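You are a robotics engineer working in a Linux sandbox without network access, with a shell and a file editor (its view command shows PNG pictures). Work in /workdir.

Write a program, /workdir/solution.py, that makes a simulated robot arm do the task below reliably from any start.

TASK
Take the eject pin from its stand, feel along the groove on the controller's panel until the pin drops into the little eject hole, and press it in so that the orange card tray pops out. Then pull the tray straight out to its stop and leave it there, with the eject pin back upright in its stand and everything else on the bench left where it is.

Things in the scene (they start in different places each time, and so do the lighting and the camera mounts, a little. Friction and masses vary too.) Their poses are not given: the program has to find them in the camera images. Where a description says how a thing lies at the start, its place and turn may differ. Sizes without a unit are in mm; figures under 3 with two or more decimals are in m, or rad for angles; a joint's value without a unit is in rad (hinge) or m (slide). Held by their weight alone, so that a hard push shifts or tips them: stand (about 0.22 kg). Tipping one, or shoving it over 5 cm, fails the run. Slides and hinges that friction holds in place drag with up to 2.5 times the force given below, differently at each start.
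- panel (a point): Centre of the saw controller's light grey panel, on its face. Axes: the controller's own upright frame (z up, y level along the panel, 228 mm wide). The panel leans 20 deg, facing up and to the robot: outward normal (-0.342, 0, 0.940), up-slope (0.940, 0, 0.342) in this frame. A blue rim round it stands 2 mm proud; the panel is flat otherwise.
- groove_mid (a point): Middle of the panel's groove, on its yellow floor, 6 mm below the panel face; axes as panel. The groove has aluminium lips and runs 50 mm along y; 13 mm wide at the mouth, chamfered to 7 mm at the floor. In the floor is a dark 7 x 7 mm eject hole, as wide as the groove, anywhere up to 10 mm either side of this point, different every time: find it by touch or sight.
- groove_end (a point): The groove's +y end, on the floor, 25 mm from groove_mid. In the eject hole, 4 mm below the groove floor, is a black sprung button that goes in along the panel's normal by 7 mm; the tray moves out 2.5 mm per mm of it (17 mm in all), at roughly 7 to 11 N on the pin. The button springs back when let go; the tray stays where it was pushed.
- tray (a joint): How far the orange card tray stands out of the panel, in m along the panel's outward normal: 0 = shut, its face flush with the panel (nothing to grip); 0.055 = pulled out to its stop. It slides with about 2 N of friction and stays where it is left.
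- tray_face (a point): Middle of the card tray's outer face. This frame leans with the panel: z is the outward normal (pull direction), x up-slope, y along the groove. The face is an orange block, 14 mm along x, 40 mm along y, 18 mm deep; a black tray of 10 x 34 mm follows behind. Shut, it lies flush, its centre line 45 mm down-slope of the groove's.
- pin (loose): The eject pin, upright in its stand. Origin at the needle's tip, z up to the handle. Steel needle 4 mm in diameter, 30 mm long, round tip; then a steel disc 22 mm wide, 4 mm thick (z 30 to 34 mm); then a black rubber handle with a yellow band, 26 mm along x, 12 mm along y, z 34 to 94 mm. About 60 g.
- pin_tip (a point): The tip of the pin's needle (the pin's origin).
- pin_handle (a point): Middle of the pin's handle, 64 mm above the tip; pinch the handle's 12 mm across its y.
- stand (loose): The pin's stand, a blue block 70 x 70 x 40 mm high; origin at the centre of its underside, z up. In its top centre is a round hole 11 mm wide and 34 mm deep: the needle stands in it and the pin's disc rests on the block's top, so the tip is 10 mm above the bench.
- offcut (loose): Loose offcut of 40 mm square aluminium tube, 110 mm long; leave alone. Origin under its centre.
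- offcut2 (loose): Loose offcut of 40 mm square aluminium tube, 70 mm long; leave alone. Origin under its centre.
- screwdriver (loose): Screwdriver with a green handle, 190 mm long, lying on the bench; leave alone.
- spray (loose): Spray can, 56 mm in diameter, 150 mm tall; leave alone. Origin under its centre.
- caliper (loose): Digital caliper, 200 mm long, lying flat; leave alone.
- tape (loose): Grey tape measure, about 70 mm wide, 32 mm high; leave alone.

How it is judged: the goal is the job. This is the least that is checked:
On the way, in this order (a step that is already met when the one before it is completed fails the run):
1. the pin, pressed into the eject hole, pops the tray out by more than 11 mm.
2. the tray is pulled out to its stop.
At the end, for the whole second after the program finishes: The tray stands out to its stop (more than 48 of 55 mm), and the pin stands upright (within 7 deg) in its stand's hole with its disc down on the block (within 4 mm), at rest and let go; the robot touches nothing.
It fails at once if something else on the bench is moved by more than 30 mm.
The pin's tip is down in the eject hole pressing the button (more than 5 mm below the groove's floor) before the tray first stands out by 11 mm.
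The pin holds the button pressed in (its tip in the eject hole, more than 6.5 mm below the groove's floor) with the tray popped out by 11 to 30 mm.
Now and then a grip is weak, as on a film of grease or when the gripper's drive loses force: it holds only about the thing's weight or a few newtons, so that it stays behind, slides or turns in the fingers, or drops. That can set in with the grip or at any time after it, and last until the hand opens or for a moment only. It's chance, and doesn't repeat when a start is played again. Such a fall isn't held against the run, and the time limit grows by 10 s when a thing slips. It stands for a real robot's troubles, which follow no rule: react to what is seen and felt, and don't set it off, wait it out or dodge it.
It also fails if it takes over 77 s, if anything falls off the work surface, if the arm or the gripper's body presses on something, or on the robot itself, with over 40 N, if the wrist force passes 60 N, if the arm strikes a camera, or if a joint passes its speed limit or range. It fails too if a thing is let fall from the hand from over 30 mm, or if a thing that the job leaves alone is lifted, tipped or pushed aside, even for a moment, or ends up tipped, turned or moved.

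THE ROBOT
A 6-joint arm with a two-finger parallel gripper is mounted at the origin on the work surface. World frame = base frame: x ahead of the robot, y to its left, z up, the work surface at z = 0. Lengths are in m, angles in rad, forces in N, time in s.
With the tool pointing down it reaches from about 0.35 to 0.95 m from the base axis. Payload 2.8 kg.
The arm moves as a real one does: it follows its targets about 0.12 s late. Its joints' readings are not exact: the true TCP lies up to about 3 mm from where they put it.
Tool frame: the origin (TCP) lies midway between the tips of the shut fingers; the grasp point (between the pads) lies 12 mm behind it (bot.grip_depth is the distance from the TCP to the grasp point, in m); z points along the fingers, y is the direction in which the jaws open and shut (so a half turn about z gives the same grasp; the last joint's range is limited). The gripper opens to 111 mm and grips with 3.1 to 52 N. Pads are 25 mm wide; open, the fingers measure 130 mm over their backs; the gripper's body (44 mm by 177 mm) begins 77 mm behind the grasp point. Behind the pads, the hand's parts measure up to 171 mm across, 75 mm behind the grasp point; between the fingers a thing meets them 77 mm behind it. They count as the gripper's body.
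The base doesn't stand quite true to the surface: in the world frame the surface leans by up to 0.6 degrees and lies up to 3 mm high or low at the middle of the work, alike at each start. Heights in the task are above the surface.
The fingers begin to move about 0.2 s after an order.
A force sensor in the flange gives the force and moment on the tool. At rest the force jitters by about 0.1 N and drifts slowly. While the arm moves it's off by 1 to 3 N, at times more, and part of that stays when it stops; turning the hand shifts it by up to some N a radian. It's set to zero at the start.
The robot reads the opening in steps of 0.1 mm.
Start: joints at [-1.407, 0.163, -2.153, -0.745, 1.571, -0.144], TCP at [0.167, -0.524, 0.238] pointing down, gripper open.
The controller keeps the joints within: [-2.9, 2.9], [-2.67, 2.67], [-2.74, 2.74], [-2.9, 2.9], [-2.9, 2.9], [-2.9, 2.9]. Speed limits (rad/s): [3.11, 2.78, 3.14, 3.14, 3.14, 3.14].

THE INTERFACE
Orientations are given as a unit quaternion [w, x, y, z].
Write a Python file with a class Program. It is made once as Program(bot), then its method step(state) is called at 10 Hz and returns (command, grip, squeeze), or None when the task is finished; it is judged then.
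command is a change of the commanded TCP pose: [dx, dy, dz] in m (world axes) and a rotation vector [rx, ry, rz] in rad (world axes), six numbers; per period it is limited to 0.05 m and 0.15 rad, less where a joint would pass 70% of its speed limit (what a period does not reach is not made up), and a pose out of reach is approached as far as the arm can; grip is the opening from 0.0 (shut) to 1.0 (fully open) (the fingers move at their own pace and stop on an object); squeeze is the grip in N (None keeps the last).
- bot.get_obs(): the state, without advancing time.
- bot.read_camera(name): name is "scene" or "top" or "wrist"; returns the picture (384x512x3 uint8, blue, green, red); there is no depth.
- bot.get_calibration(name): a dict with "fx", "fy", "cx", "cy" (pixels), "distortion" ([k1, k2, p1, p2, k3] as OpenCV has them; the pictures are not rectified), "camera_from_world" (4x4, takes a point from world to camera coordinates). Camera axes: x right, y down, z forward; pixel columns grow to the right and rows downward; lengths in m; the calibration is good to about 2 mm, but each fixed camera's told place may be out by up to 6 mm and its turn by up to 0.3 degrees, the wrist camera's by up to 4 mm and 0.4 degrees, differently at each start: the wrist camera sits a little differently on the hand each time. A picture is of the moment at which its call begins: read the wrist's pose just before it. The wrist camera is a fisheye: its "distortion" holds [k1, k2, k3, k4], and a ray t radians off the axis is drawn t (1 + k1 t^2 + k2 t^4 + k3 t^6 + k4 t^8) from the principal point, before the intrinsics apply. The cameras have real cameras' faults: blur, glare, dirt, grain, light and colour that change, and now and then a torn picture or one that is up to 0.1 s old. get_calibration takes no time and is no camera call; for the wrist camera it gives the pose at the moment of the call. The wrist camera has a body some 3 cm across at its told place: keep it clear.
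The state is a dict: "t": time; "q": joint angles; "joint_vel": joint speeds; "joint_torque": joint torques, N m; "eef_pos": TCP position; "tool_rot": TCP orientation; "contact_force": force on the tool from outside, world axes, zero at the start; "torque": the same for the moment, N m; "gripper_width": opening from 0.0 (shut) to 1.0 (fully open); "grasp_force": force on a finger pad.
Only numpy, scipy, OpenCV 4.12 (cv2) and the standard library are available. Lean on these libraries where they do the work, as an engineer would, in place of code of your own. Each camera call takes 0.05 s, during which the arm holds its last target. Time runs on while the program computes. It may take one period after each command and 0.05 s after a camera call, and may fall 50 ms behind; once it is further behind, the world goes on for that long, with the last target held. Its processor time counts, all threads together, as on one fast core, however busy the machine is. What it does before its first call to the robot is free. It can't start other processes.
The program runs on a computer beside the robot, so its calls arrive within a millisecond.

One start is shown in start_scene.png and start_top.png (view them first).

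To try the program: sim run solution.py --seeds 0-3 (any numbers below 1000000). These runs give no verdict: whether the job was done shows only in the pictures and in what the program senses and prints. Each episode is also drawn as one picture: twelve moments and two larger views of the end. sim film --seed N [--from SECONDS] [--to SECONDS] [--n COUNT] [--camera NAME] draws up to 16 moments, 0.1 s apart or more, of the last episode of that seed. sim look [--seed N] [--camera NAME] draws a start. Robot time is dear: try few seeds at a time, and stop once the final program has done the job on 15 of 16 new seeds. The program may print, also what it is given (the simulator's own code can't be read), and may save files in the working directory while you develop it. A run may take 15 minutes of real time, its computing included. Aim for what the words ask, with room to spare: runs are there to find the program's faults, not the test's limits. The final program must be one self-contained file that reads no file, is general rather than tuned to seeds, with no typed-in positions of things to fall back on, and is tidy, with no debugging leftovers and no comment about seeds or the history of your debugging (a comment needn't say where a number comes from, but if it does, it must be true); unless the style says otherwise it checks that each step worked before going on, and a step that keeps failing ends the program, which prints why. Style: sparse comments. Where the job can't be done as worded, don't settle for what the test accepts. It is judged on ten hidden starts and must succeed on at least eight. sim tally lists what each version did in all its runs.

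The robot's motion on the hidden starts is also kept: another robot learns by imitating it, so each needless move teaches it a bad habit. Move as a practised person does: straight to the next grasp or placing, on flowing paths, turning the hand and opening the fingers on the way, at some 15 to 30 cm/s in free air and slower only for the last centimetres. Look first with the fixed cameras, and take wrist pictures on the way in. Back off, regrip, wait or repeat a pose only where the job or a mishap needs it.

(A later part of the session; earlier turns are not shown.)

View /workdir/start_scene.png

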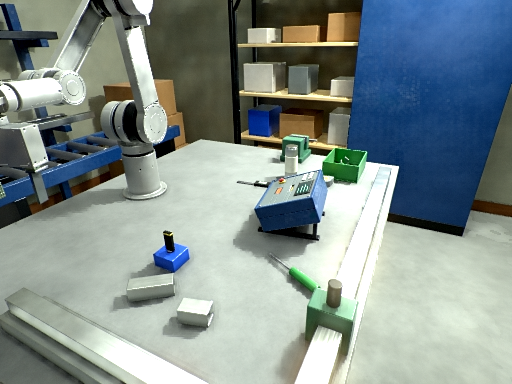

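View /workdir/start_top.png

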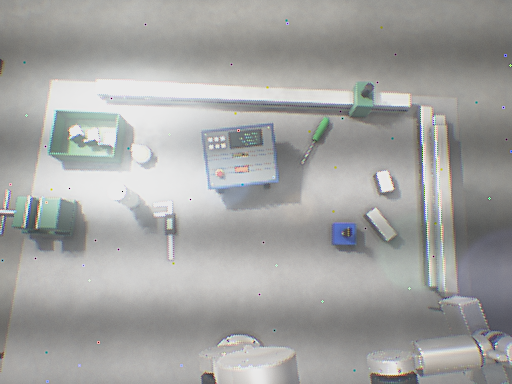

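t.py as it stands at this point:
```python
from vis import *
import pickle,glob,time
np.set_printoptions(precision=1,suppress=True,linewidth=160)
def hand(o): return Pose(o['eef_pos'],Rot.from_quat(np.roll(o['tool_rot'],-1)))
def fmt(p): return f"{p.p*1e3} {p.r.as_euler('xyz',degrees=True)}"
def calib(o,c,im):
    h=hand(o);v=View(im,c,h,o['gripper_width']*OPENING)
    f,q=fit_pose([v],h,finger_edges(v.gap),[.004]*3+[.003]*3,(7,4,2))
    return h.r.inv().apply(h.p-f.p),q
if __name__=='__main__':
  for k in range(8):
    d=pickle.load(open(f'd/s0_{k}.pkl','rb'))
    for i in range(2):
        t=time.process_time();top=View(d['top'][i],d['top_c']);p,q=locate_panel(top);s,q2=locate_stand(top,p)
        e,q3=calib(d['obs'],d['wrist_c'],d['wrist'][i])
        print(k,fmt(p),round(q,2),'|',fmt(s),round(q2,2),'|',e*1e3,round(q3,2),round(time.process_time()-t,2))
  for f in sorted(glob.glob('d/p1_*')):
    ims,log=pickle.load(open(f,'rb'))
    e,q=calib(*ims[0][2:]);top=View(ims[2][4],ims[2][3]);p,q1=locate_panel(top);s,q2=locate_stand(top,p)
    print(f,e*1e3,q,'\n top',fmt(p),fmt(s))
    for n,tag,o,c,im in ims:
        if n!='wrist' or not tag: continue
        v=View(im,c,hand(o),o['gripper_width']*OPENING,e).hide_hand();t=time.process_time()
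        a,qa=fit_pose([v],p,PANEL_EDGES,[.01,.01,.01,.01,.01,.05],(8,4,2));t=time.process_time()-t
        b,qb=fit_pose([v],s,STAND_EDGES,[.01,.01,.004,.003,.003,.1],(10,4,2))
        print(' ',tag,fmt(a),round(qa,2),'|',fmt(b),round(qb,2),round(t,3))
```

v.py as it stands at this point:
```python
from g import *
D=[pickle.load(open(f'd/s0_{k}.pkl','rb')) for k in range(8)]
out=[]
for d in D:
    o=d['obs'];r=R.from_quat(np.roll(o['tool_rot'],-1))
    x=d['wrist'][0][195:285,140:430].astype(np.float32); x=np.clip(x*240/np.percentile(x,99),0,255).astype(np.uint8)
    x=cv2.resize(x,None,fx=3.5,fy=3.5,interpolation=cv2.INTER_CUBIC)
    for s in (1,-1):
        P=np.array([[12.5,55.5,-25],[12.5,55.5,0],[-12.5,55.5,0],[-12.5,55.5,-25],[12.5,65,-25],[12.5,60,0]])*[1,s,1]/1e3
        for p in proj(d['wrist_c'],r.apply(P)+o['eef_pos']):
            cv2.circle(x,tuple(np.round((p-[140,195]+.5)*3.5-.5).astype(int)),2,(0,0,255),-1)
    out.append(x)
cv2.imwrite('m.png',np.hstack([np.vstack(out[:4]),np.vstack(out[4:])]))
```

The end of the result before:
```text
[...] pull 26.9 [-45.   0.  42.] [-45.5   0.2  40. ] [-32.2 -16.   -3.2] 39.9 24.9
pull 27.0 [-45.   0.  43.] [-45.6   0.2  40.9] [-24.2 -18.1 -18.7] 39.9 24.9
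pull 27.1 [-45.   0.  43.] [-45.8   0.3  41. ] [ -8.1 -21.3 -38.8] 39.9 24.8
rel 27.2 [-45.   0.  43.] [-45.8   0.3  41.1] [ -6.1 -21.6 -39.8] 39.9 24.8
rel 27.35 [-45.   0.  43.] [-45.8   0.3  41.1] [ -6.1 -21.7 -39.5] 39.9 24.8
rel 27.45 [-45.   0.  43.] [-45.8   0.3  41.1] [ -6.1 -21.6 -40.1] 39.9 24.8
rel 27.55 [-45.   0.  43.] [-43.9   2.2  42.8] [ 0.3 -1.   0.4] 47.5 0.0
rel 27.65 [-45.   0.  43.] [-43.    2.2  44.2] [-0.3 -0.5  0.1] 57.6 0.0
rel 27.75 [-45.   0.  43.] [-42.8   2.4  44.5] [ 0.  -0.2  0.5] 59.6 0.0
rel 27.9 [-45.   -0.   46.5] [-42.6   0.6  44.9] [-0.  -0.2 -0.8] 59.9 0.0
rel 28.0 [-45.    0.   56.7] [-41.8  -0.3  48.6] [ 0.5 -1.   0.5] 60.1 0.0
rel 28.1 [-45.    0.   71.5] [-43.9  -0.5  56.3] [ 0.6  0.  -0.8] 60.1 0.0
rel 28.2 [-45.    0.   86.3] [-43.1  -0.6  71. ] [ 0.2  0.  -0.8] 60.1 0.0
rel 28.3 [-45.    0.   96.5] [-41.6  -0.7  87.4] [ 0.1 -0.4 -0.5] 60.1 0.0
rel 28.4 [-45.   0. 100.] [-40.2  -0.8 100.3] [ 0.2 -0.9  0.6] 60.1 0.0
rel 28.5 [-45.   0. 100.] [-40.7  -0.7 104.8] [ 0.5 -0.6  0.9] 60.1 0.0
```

```bash
cd /workdir; cat > k.py <<'E'
from t import *
np.set_printoptions(precision=4,suppress=True,linewidth=200)
L=[]
for f in sorted(glob.glob('d/p2_*')): L.append(pickle.load(open(f,'rb'))[1])
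for f in sorted(glob.glob('d/p1_*')): L.append([(0,o,c) for o,c in pickle.load(open(f,'rb'))[1]])
O=[o for l in L for _,o,_ in l][::3]
Q=np.array([o['q'] for o in O]);P=np.array([o['eef_pos'] for o in O]);Rr=Rot.from_quat(np.roll([o['tool_rot'] for o in O],-1,1))
import itertools
best=[]
for ax in itertools.product('yY','yY','yYzZxX','xXzZyY','zZxXyY'):
    r=Rot.from_euler('z',Q[:,:1])
    for i,a in enumerate(ax): r=r*Rot.from_euler(a.lower(),Q[:,i+1:i+2]*(1 if a.islower() else -1))
    d=(r.inv()*Rr);best.append(((d*d[0].inv()).magnitude().mean(),ax))
best.sort();print(best[:3]);ax=('z',)+best[0][1]
def chain(Q):
    r=Rot.identity(len(Q));M=[r.as_matrix()]
    for i,a in enumerate(ax): r=r*Rot.from_euler(a.lower(),Q[:,i:i+1]*(1 if a.islower() else -1));M.append(r.as_matrix())
    return np.concatenate(M,2)
A=chain(Q);x=np.linalg.lstsq(A.reshape(-1,21),P.ravel(),rcond=1e-6)[0];print(x.reshape(-1,3),np.abs(A@x-P).max())
np.set_printoptions(precision=1,suppress=True,linewidth=200)
l=L[0]
T=np.array([o['t'] for _,o,_ in l]);C=np.array([c for _,_,c in l])
for tag,o,c in l:
    if not (7<o['t']<14 or o['t']>21): continue
    q=o['q'];J=np.stack([(chain((q+1e-5*e)[None])[0]@x-chain(q[None])[0]@x)/1e-5 for e in np.eye(6)],1)
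    print(tag,round(o['t'],2),(c-o['eef_pos'])*1e3,(q-l[100][1]['q'])*1e3,o['joint_vel'][:3]*1e3,o['joint_torque'][:4])
E
python3 k.py
cat > v.py <<'E'
from t import *
rows=[]
def cr(im,c,r,s):
    x=im[c[1]-r:c[1]+r,c[0]-r:c[0]+r].astype(np.float32); x=np.clip(x*240/np.percentile(x,99),0,255).astype(np.uint8)
    return cv2.resize(x,(s,s),interpolation=cv2.INTER_CUBIC)
for f in sorted(glob.glob('d/p2_*')):
    ims=pickle.load(open(f,'rb'))[0]
    W=[cr(x[4],(272,222),56,280) for x in ims if x[0]=='wrist'][2:]
    S=[cr(x[4],tuple(View(x[4],x[3]).project(x[2]['eef_pos'][None])[0].astype(int)),35,280) for x in ims if x[0]=='scene']
    W+=S;W+=[W[0]*0]*(21-len(W));rows+=[np.hstack(W[i:i+7]) for i in (0,7,14)]
cv2.imwrite('m.png',np.vstack(rows))
E
python3 v.py
```

View /workdir/m.png

```text
[(np.float64(3.1454412733114775e-16), ('y', 'Y', 'y', 'z', 'Y')), (np.float64(0.05263024866650173), ('y', 'Y', 'y', 'X', 'x')), (np.float64(0.052630261332586005), ('y', 'Y', 'y', 'x', 'x'))]
[[-0.      0.      0.1487]
 [ 0.      0.0198  0.1487]
 [ 0.      0.0198  0.4161]
 [-0.      0.0198  0.3506]
 [-0.      0.0198  0.1096]
 [-0.     -0.1159  0.1096]
 [ 0.     -0.1159 -0.    ]] 2.1649348980190553e-15
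lift 7.05 [21.2 31.4  0.4] [-274.2 -461.6 -188.8  445.5   80.5 -102.8] [526.3 353.5 147.7] [20.9 10.2 28.2 -9.6]
lift 7.15 [20.9 31.6  0.8] [-222.2 -425.7 -171.7  397.8   69.1  -77.5] [510.6 364.5 194.4] [20.6 10.  28.1 -9.5]
lift 7.25 [20.6 31.9  0.7] [-172.  -388.5 -149.9  353.2   55.8  -54.5] [493.  379.2 242.9] [20.2  9.8 28.  -9.4]
lift 7.35 [20.3 32.1  0.6] [-123.5 -349.8 -123.5  312.3   40.8  -33.9] [472.6 394.5 288.7] [19.9  8.3 28.  -9.3]
lift 7.45 [19.5 30.9 -1. ] [ -77.5 -309.7  -92.8  274.9   24.8  -16.4] [441.1 412.1 322.8] [17.6  9.8 27.5 -9.3]
lift 7.55 [16.5 22.9 -9.2] [ -36.9 -266.9  -60.7  237.9    9.7   -3.2] [344.8 456.  302.4] [ 8.5 20.  24.4 -9.4]
lift 7.65 [  9.3   9.1 -16.1] [ -10.9 -218.3  -35.1  197.2   -0.1    3.2] [151.1 494.6 181.5] [-0.1  1.8 20.4 -8.9]
lift 7.75 [  5.6   4.7 -11.2] [  -4.5 -171.8  -23.6  161.1   -3.1    3.8] [  1.6 409.2  68.3] [  9.4 -27.8  23.2  -9. ]
lift 7.85 [ 3.5  4.4 -2.5] [  -4.6 -139.2  -18.8  136.1   -3.5    3.8] [ -1.  229.3  32.1] [  9.6 -43.3  24.3  -9.2]
lift 7.95 [1.4 4.4 1.1] [  -4.6 -125.6  -16.3  121.4   -3.5    3.8] [-0.4 53.1 15.1] [ 16.8 -35.3  23.8  -8.8]
p 8.05 [ 0.3  3.8 -0.1] [  -3.6 -124.5  -15.3  116.2   -3.5    3.8] [21.1 -1.3  5.7] [ 16.  -25.2  23.3  -8.6]
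p 8.25 [ 0.4  1.2 -4. ] [   0.2 -124.5  -15.   112.4   -3.5    3.8] [9.9 2.2 1.5] [14.3 -1.1 23.8 -9.1]
p 8.35 [  0.5   0.7 -10.7] [   0.9 -120.3  -14.4  104.    -3.5    3.8] [  3.3 102.3   9.9] [14.2 22.4 23.  -8.9]
p 8.45 [  0.7   0.5 -11.6] [   1.  -103.5  -13.4   88.5   -3.5    3.8] [ -1.3 218.3  10.7] [13.9  9.4 22.9 -8.9]
p 8.55 [ 1.4  0.4 -8.7] [  1.  -80.3 -12.3  71.3  -3.5   3.8] [ -1.6 234.1  14.1] [12.7 -7.9 23.3 -9.1]
p 8.65 [ 1.7  0.2 -7. ] [  1.  -58.3 -10.6  53.6  -3.5   3.8] [  1.2 203.3  19.6] [ 11.  -10.7  23.   -9.1]
p 8.75 [ 1.6  0.1 -7. ] [  1.  -39.1  -8.3  36.1  -3.5   2.6] [  0.2 183.8  27.4] [ 8.8 -8.  22.5 -9. ]
p 8.85 [ 0.9  0.1 -3.5] [  1.  -21.7  -5.9  21.1  -3.5   1.8] [  0.5 148.   16.6] [  6.7 -22.2  22.   -8.7]
p 8.95 [ 0.1 -0.1 -0.2] [  1.  -11.8  -4.3  12.3  -2.9   1.3] [-1.5 45.7 16.7] [  4.8 -28.   19.6  -7.1]
p 9.05 [-0.3 -0.2 -0.1] [  0.9 -10.7  -3.6  10.9  -2.4   1.1] [-0.4 -1.9 -0.3] [  3.  -24.4  19.5  -7.6]
touch 9.15 [-0.3 -0.3 -0.1] [  0.9 -10.7  -3.6  10.9  -1.9   1. ] [-0.8 -1.1 -0.3] [  1.2 -28.8  18.7  -7.4]
touch 9.3 [-0.1 -0.5 -0.6] [  1.  -10.7  -3.6  10.8  -1.4   0.9] [ 1.  -1.7  0.5] [ -1.9 -29.4  18.   -7.4]
touch 9.4 [ 0.1 -0.6 -1.2] [  0.9 -10.7  -3.6  10.8  -1.2   0.7] [0.2 0.4 0.7] [ -4.1 -22.6  18.6  -8.1]
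touch 9.5 [ 0.2 -0.9 -2. ] [  1.  -10.7  -3.7   9.8  -0.4   0.6] [ 0.2 -1.9 -0.3] [ -6.5 -13.   19.6  -8.1]
touch 9.6 [ 0.3 -1.  -2.7] [  1.  -10.6  -3.7   9.   -0.2   0.5] [0.2 7.3 0.9] [-9.1 -3.3 21.1 -8.5]
touch 9.7 [ 0.3 -1.  -2.7] [ 1.  -8.6 -3.5  6.7 -0.2  0.4] [-1.3 29.6 15.7] [-11.7  -5.9  21.2  -7.6]
touch 9.8 [-0.1 -1.1 -2.4] [ 1.  -5.6 -1.8  5.3 -0.2  0.3] [ 1.8 27.2 13.6] [-14.5  -8.5  19.1  -7.4]
touch 9.9 [-0.2 -1.1 -2.1] [ 0.9 -3.1 -0.9  3.9 -0.3  0.2] [-0.3 22.4  9.4] [-17.4  -8.6  18.3  -7.1]
touch 10.0 [-0.4 -0.8 -2.2] [ 0.3 -1.3 -0.3  2.  -0.   0.1] [-8.4 12.8  3.5] [-15.4  -5.9  18.1  -6.2]
touch 10.1 [-0.6 -0.6 -2.1] [ 0.  -0.2 -0.1  0.4  0.   0. ] [0.1 6.6 2.8] [-16.7  -5.4  18.3  -5.7]
touch 10.2 [-0.7 -0.6 -2.1] [-0.  0.  0. -0.  0. -0.] [-1.7 -1.   0.6] [-16.7  -4.3  18.4  -5.8]
touch 10.3 [-0.6 -0.6 -2.1] [-0.  0. -0. -0. -0.  0.] [ 0.7  0.6 -0.1] [-16.7  -4.4  18.5  -5.8]
slide 10.4 [-0.7 -0.6 -2.1] [-0. -0.  0. -0.  0. -0.] [-0.4  1.1  0.4] [-16.7  -4.4  18.4  -5.8]
slide 10.55 [-0.5 -0.  -2.1] [ 0. -0.  0.  0.  0. -0.] [-1.4  1.2 -0.6] [-14.8  -3.8  19.2  -5.7]
slide 10.65 [-0.3  0.5 -2.1] [0. 0. 0. 0. 0. 0.] [-0.7 -1.8  0.5] [-11.6  -2.7  20.9  -5.2]
slide 10.75 [-0.4  1.1 -2.2] [-0.   0.   0.6  0.2 -0.1 -0. ] [-0.2 -0.9  4.4] [-8.5 -1.6 20.5 -4.7]
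slide 10.85 [-0.4  1.7 -2.4] [-0.   0.1  1.1  0.2 -0.1 -0. ] [-1.   2.8  8.4] [-5.4 -2.  21.2 -4.2]
slide 10.95 [-0.6  2.3 -2.3] [-0.   0.8  1.9  0.1 -0.1 -0. ] [ 0.5  6.4 11. ] [-2.4 -5.2 20.5 -3.7]
slide 11.05 [-0.7  2.9 -2.5] [-0.   1.1  2.8  0.1 -0.1  1.1] [0.8 2.7 8.3] [ 0.6 -4.6 20.6 -3.2]
slide 11.15 [-0.9  3.4 -2.6] [-0.   1.4  3.5  0.1 -0.1  1.9] [-1.1  2.6  6.8] [ 3.7 -4.7 20.7 -2.7]
slide 11.25 [-1.   4.  -2.7] [-0.   1.6  4.2  0.1 -0.1  2.8] [-0.   2.6  6.2] [ 6.7 -5.1 20.8 -2.2]
slide 11.35 [-1.1  4.6 -2.9] [-0.   1.9  5.   0.1 -0.1  3.7] [-0.5  0.7  7.7] [ 9.7 -5.3 20.9 -1.7]
slide 11.45 [-1.3  5.1 -3. ] [-0.   2.2  5.8  0.1 -0.1  4.6] [0.4 3.9 7.6] [12.8 -5.5 20.9 -1.1]
slide 11.55 [-1.4  5.7 -3.1] [-0.   2.5  6.5  0.2 -0.1  5.6] [-0.2  1.7  7.9] [15.8 -5.8 20.9 -0.6]
slide 11.65 [-1.6  6.2 -3.2] [ 0.1  2.7  7.3  0.1 -0.2  6.5] [10.   3.   6.4] [16.1 -6.  21.  -0.1]
press 11.75 [-1.6  6.3 -3.4] [ 1.1  3.1  8.   0.2 -0.9  7.4] [9.9 3.8 7.6] [15.4 -6.8 21.1  0.4]
press 11.85 [-1.6  5.2 -2.9] [ 2.7  3.6  8.8  1.7 -0.6  9. ] [24.2  4.4 11.5] [15.9 -8.5 20.5  0.5]
press 11.95 [-1.   3.4 -1.7] [ 5.5  3.9  9.4  6.1 -1.3 10.1] [27.6  4.9 -0.8] [14.3 -9.9 20.7 -0.3]
press 12.05 [-0.4  2.3 -0.8] [ 8.   4.3  9.4  8.4 -3.3 10.7] [20.   2.2  1. ] [ 14.5 -11.   20.9  -0.5]
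press 12.15 [-0.1  1.6 -1.5] [ 9.3  4.5  9.4  8.5 -4.5 11.1] [7.9 4.8 1.7] [15.3 -6.8 21.9 -0.1]
press 12.25 [-0.1  1.  -1.9] [10.1  5.7 10.5  8.5 -4.6 11.3] [ 4.1 21.5 13.6] [15.4 -6.4 19.8 -0.7]
press 12.35 [-0.1  0.7 -1.6] [10.4  8.  11.7  8.4 -4.7 11.4] [ 0.3 24.  12.7] [15.9 -7.8 18.4 -1.9]
press 12.45 [-0.1  0.6 -1.5] [10.4 10.1 13.   8.2 -4.7 11.3] [ 2.  18.1 11.9] [16.2 -6.1 16.5 -3.5]
press 12.55 [-0.3  0.5 -1.8] [10.5 11.6 14.1  8.1 -4.8 11.4] [ 2.3 11.4 11.8] [15.8 -0.5 15.6 -4.7]
press 12.65 [-0.3  0.5 -2.2] [10.5 13.1 14.7  6.8 -4.8 11.4] [-0.3 20.2  5.6] [15.4  0.9 16.6 -4.4]
press 12.75 [-0.2  0.5 -2.3] [10.4 15.2 15.3  5.1 -5.2 11.4] [ 1.5 22.5  8.2] [14.9 -0.  16.4 -4.4]
press 12.85 [-0.2  0.4 -2.3] [10.5 17.5 16.1  3.5 -5.2 11.4] [ 2.  22.3  7.6] [14.5 -0.3 16.3 -4.3]
press 12.95 [-0.3  0.4 -2.3] [10.4 19.7 16.8  1.9 -5.5 11.3] [-0.1 21.9  4.9] [14.  -0.1 16.3 -4.3]
press 13.05 [-0.3  0.3 -2.3] [10.4 21.9 17.5  0.4 -5.6 11.4] [ 1.2 23.8  8.8] [13.6 -0.  16.2 -4.2]
press 13.15 [-0.3  0.2 -2.4] [10.4 24.  18.3 -1.2 -5.6 11.4] [-1.2 21.9  6.9] [13.1  0.1 16.2 -4.2]
press 13.25 [-0.3  0.2 -2.4] [10.4 26.2 19.  -2.7 -6.  11.3] [ 0.2 20.5  7.1] [12.7  0.2 16.2 -4.2]
press 13.35 [-0.3  0.2 -2.5] [10.4 28.4 19.8 -4.2 -6.  11.4] [-1.7 22.1  7.3] [12.3  0.2 16.1 -4.1]
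press 13.45 [-0.4 -0.  -2.6] [10.5 30.6 20.6 -5.9 -5.7 11.3] [ 0.2 24.1 12. ] [11.8  0.2 15.5 -3.9]
press 13.55 [-0.5 -0.2 -2.8] [10.5 32.8 21.6 -7.7 -5.5 11.4] [ 1.4 22.2  7.9] [11.4  0.6 15.2 -3.5]
press 13.65 [-0.9 -0.2 -2.6] [ 10.6  34.4  22.2 -10.   -5.5  11.4] [-1.1  8.8  3.2] [11.2  0.8 15.4 -2.8]
press 13.75 [-0.9 -0.2 -2.5] [ 10.6  34.7  22.3 -10.5  -5.5  11.3] [ 0.2 -1.1 -0.5] [11.2  2.3 15.6 -2.9]
out 13.85 [-0.9 -0.2 -2.5] [ 10.6  34.7  22.3 -10.4  -5.5  11.3] [-1.6  0.3  0.1] [11.2  2.2 15.6 -2.9]
totray 21.05 [1.1 3.4 0.4] [  16.   -36.3 -125.8  -79.    -6.5   20.2] [14.1 -1.7 20.3] [ 16.9 -24.2  19.6  -8.4]
totray 21.2 [ 1.1  1.4 -4.4] [  18.8  -36.2 -124.   -82.2   -7.    20.2] [13.5  8.8 18.7] [14.   5.2 20.9 -8.9]
totray 21.3 [  1.7   0.2 -11.4] [  19.5  -29.7 -120.5  -90.8   -7.1   20.2] [ -1.2 141.6  51.6] [13.4 29.4 20.7 -8.7]
totray 21.4 [  2.   -0.7 -12. ] [  19.5   -8.  -114.  -105.6   -7.1   20.2] [  1.4 273.9  72.9] [ 8.7 11.3 19.9 -8.7]
totray 21.5 [ 2.9 -1.5 -8.8] [  19.5   20.6 -106.6 -121.4   -7.1   20.2] [  0.9 282.8  75.9] [ 2.5 -8.7 20.1 -8.9]
totray 21.6 [ 3.4 -2.3 -7.1] [  19.5   46.8  -98.6 -137.2   -7.2   18.1] [ -0.7 242.5  82.6] [ -5.6 -10.9  19.8  -8.9]
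totray 21.7 [ 3.3 -3.2 -7.4] [  19.5   69.8  -90.  -152.6   -7.2   16.2] [ -1.2 221.3  86.6] [-15.4  -6.9  19.4  -8.8]
totray 21.8 [ 2. -3. -4.] [  18.6   90.7  -81.7 -165.8   -7.1   14.6] [-22.6 179.8  65.8] [-16.5 -23.2  17.9  -8.5]
totray 21.9 [ 1.  -1.4  0.7] [  16.   103.5  -77.4 -172.3   -7.2   13.7] [-22.1  65.7  22.2] [-14.3 -34.   17.8  -8.6]
grip 22.0 [ 0.6 -0.3  1. ] [  14.2  105.3  -76.6 -174.2   -6.7   13.4] [-11.1   0.7   3.9] [-14.4 -29.3  18.2  -8.4]
grip 22.15 [0.4 0.2 0.9] [  13.   105.3  -76.5 -174.5   -5.8   13.2] [-4.1 -1.  -1.2] [-14.8 -38.1  18.3  -8.5]
grip 22.25 [0.4 0.4 0.9] [  12.6  105.3  -76.5 -174.5   -5.5   13.1] [-2.9 -0.2 -1.2] [-14.8 -43.1  18.3  -8.5]
grip 22.35 [0.4 0.4 0.9] [  12.5  105.3  -76.5 -174.5   -5.3   13.1] [-1.3  1.4 -0.8] [-14.9 -48.   18.3  -8.4]
grip 22.45 [0.3 0.4 0.9] [  12.4  105.3  -76.5 -174.5   -5.2   13.1] [-0.8  0.1 -0.2] [-14.9 -52.8  18.2  -8.3]
grip 22.55 [0.3 0.3 0.9] [  12.4  105.3  -76.4 -174.5   -4.6   13.1] [0.4 0.2 0.1] [-15.1 -57.7  18.2  -8.3]
grip 22.65 [0.3 0.3 0.9] [  12.4  105.3  -76.4 -174.5   -4.6   13.1] [ 0.  -1.2 -0.3] [-15.1 -62.6  18.1  -8.3]
pull 22.75 [0.3 0.3 0.7] [  12.4  104.8  -76.6 -174.2   -4.5   13.1] [-0.1 -7.7 -0.5] [-15.2 -61.   18.1  -8.2]
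pull 22.9 [-0.6  0.5  3. ] [  12.5  103.7  -77.  -173.8   -4.5   13.1] [ -1.7 -22.   -7. ] [-14.1 -77.2  14.5  -6.8]
pull 23.0 [-1.2  0.7  4.5] [  12.5   99.   -78.3 -169.8   -3.9   13.1] [ -1.6 -73.6 -28.4] [-12.2 -81.   12.3  -7.2]
pull 23.1 [-1.2  0.7  4.6] [  12.5   90.3  -81.8 -164.3   -2.8   13.1] [ -0.7 -94.2 -37.9] [-10.4 -74.1  13.8  -7.5]
pull 23.2 [-1.2  0.7  4.5] [  12.6   80.9  -85.5 -158.5   -1.5   13.1] [ -1.1 -91.1 -37. ] [ -8.6 -72.3  14.4  -7.7]
pull 23.3 [-1.1  0.7  4.5] [  12.6   71.9  -89.  -152.8   -0.3   13.1] [ -1.  -89.  -34.7] [ -6.8 -72.9  14.6  -7.8]
pull 23.4 [-1.2  0.8  4.6] [  12.6   63.1  -92.3 -147.1    0.9   13.1] [ -0.2 -87.7 -32.8] [ -5.  -73.2  14.7  -7.9]
pull 23.5 [-1.2  0.8  4.7] [  12.7   54.2  -95.5 -141.2    2.    13.1] [  0.9 -88.8 -32.5] [ -3.2 -73.1  14.9  -7.9]
pull 23.6 [-1.2  0.8  4.8] [  12.7   45.3  -98.7 -135.3    3.2   13.1] [ -0.2 -88.9 -34.4] [ -1.4 -72.9  14.9  -7.9]
pull 23.7 [-1.2  0.8  4.9] [  12.8   36.4 -101.8 -129.2    4.3   13.6] [  1.1 -88.3 -30.7] [  0.4 -72.8  15.2  -8.1]
pull 23.8 [-1.2  0.9  4.9] [  12.8   27.4 -104.8 -123.1    5.5   13.8] [  1.2 -90.5 -30.5] [  2.2 -72.6  15.3  -8.1]
pull 23.9 [-1.3  0.9  5. ] [  13.    18.4 -107.7 -116.9    6.4   14.5] [  8.2 -91.9 -26.4] [  1.5 -72.5  15.5  -8.2]
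pull 24.0 [-0.7  0.7  3.2] [  13.6    9.8 -110.5 -111.2    6.1   15. ] [  3.9 -72.2 -23.8] [  1.8 -63.6  16.7  -8.5]
pull 24.1 [-0.4  0.6  2.5] [  13.9    4.7 -112.2 -107.9    6.1   15.3] [  1.2 -33.2  -9.5] [  1.8 -66.3  16.8  -8.5]
pull 24.2 [-0.5  0.6  2.7] [  14.     2.1 -113.  -105.9    6.1   15.5] [  2.3 -24.3  -8.3] [  2.1 -70.9  16.1  -8.3]
pull 24.3 [-0.5  0.6  2.8] [  14.2   -0.6 -113.7 -103.9    6.1   15.6] [  2.1 -29.6  -9.3] [  2.2 -71.2  16.   -8.2]
pull 24.4 [-0.5  0.6  2.8] [  14.3   -3.6 -114.7 -101.8    6.1   15.8] [  1.9 -31.2 -10. ] [  2.2 -70.6  16.1  -8.3]
pull 24.5 [-0.5  0.6  2.8] [  14.5   -6.6 -115.6  -99.6    6.1   16. ] [  2.7 -32.5  -9.4] [  2.3 -70.3  16.2  -8.3]
pull 24.6 [-0.5  0.7  3. ] [  14.6   -9.5 -116.2  -96.6    6.2   16.3] [  0.4 -23.1   3.4] [  2.9 -72.5  14.9  -9.4]
pull 24.7 [-0.3  0.7  3. ] [  14.6  -11.  -116.   -93.3    6.3   16.5] [-0.1 -7.4  1.2] [  3.1 -77.2  13.8 -10.1]
rel 24.8 [-0.3  0.7  3. ] [  14.6  -11.1 -116.   -92.9    6.3   16.5] [-0.2  0.5 -1.8] [  3.1 -78.6  13.7  -9.8]
rel 24.95 [-0.3  0.7  3. ] [  14.5  -11.1 -116.   -92.9    6.3   16.5] [0.3 0.6 1.7] [  3.1 -78.4  13.7  -9.8]
rel 25.05 [-0.3  0.7  3. ] [  14.6  -11.1 -116.   -92.9    6.3   16.5] [-1.2 -0.9 -0.6] [  3.1 -78.4  13.7  -9.8]
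rel 25.15 [-1.3  3.2 -0. ] [  14.3  -14.1 -115.5  -95.5   -4.1   16.7] [ -3.7 -44.2   6. ] [  4.9 -54.6  13.2  -8.5]
rel 25.25 [-1.8  3.2 -1.9] [  14.3  -17.  -115.6  -96.    -4.2   18.2] [ -0.2 -13.9  -1. ] [ 12.1 -49.2  11.   -8.4]
rel 25.35 [-1.8  3.6 -2.2] [  14.3  -17.5 -115.6  -95.9   -5.7   18.9] [ 2.1 -0.3  1. ] [ 18.5 -52.1   8.8  -8.4]
rel 25.5 [-2.8  2.4  0.6] [  17.1  -18.  -115.6  -95.9   -6.6   19.7] [ 19.9 -25.1   2. ] [ 15.2 -69.8   2.3  -6.3]
rel 25.6 [-6.2  2.1  5.9] [  19.2  -26.1 -117.   -94.8   -7.2   20.7] [  24.6 -162.6  -57.3] [ 15.9 -96.8  -4.2   1.5]
rel 25.7 [-6.6  2.2 13.2] [  21.9  -52.5 -125.9  -71.2   -8.    22.6] [  29.4 -363.8 -105.6] [ 15.8 -96.8  -1.   -0.1]
rel 25.8 [-7.1  2.1 13.1] [  24.9  -95.5 -135.8  -39.7   -8.9   25.2] [  30.5 -472.5  -91.4] [ 15.4 -70.4  -0.6   0.4]
rel 25.9 [-6.5  1.6  6.7] [  27.9 -142.1 -144.    -6.1   -9.7   27.8] [  27.7 -430.6  -65.2] [ 14.5 -37.3   0.2   0.2]
rel 26.0 [-4.7  0.8 -2.2] [  30.2 -177.5 -149.1   19.8  -10.5   29.8] [  16.6 -254.6  -36.5] [ 13.8 -10.5   0.1   0.1]
rel 26.1 [-2.5  0.4 -5.8] [  31.3 -192.  -151.9   34.   -10.9   30.8] [  4.  -42.2 -18.7] [ 13.9 -16.3   0.5  -0.2]
```

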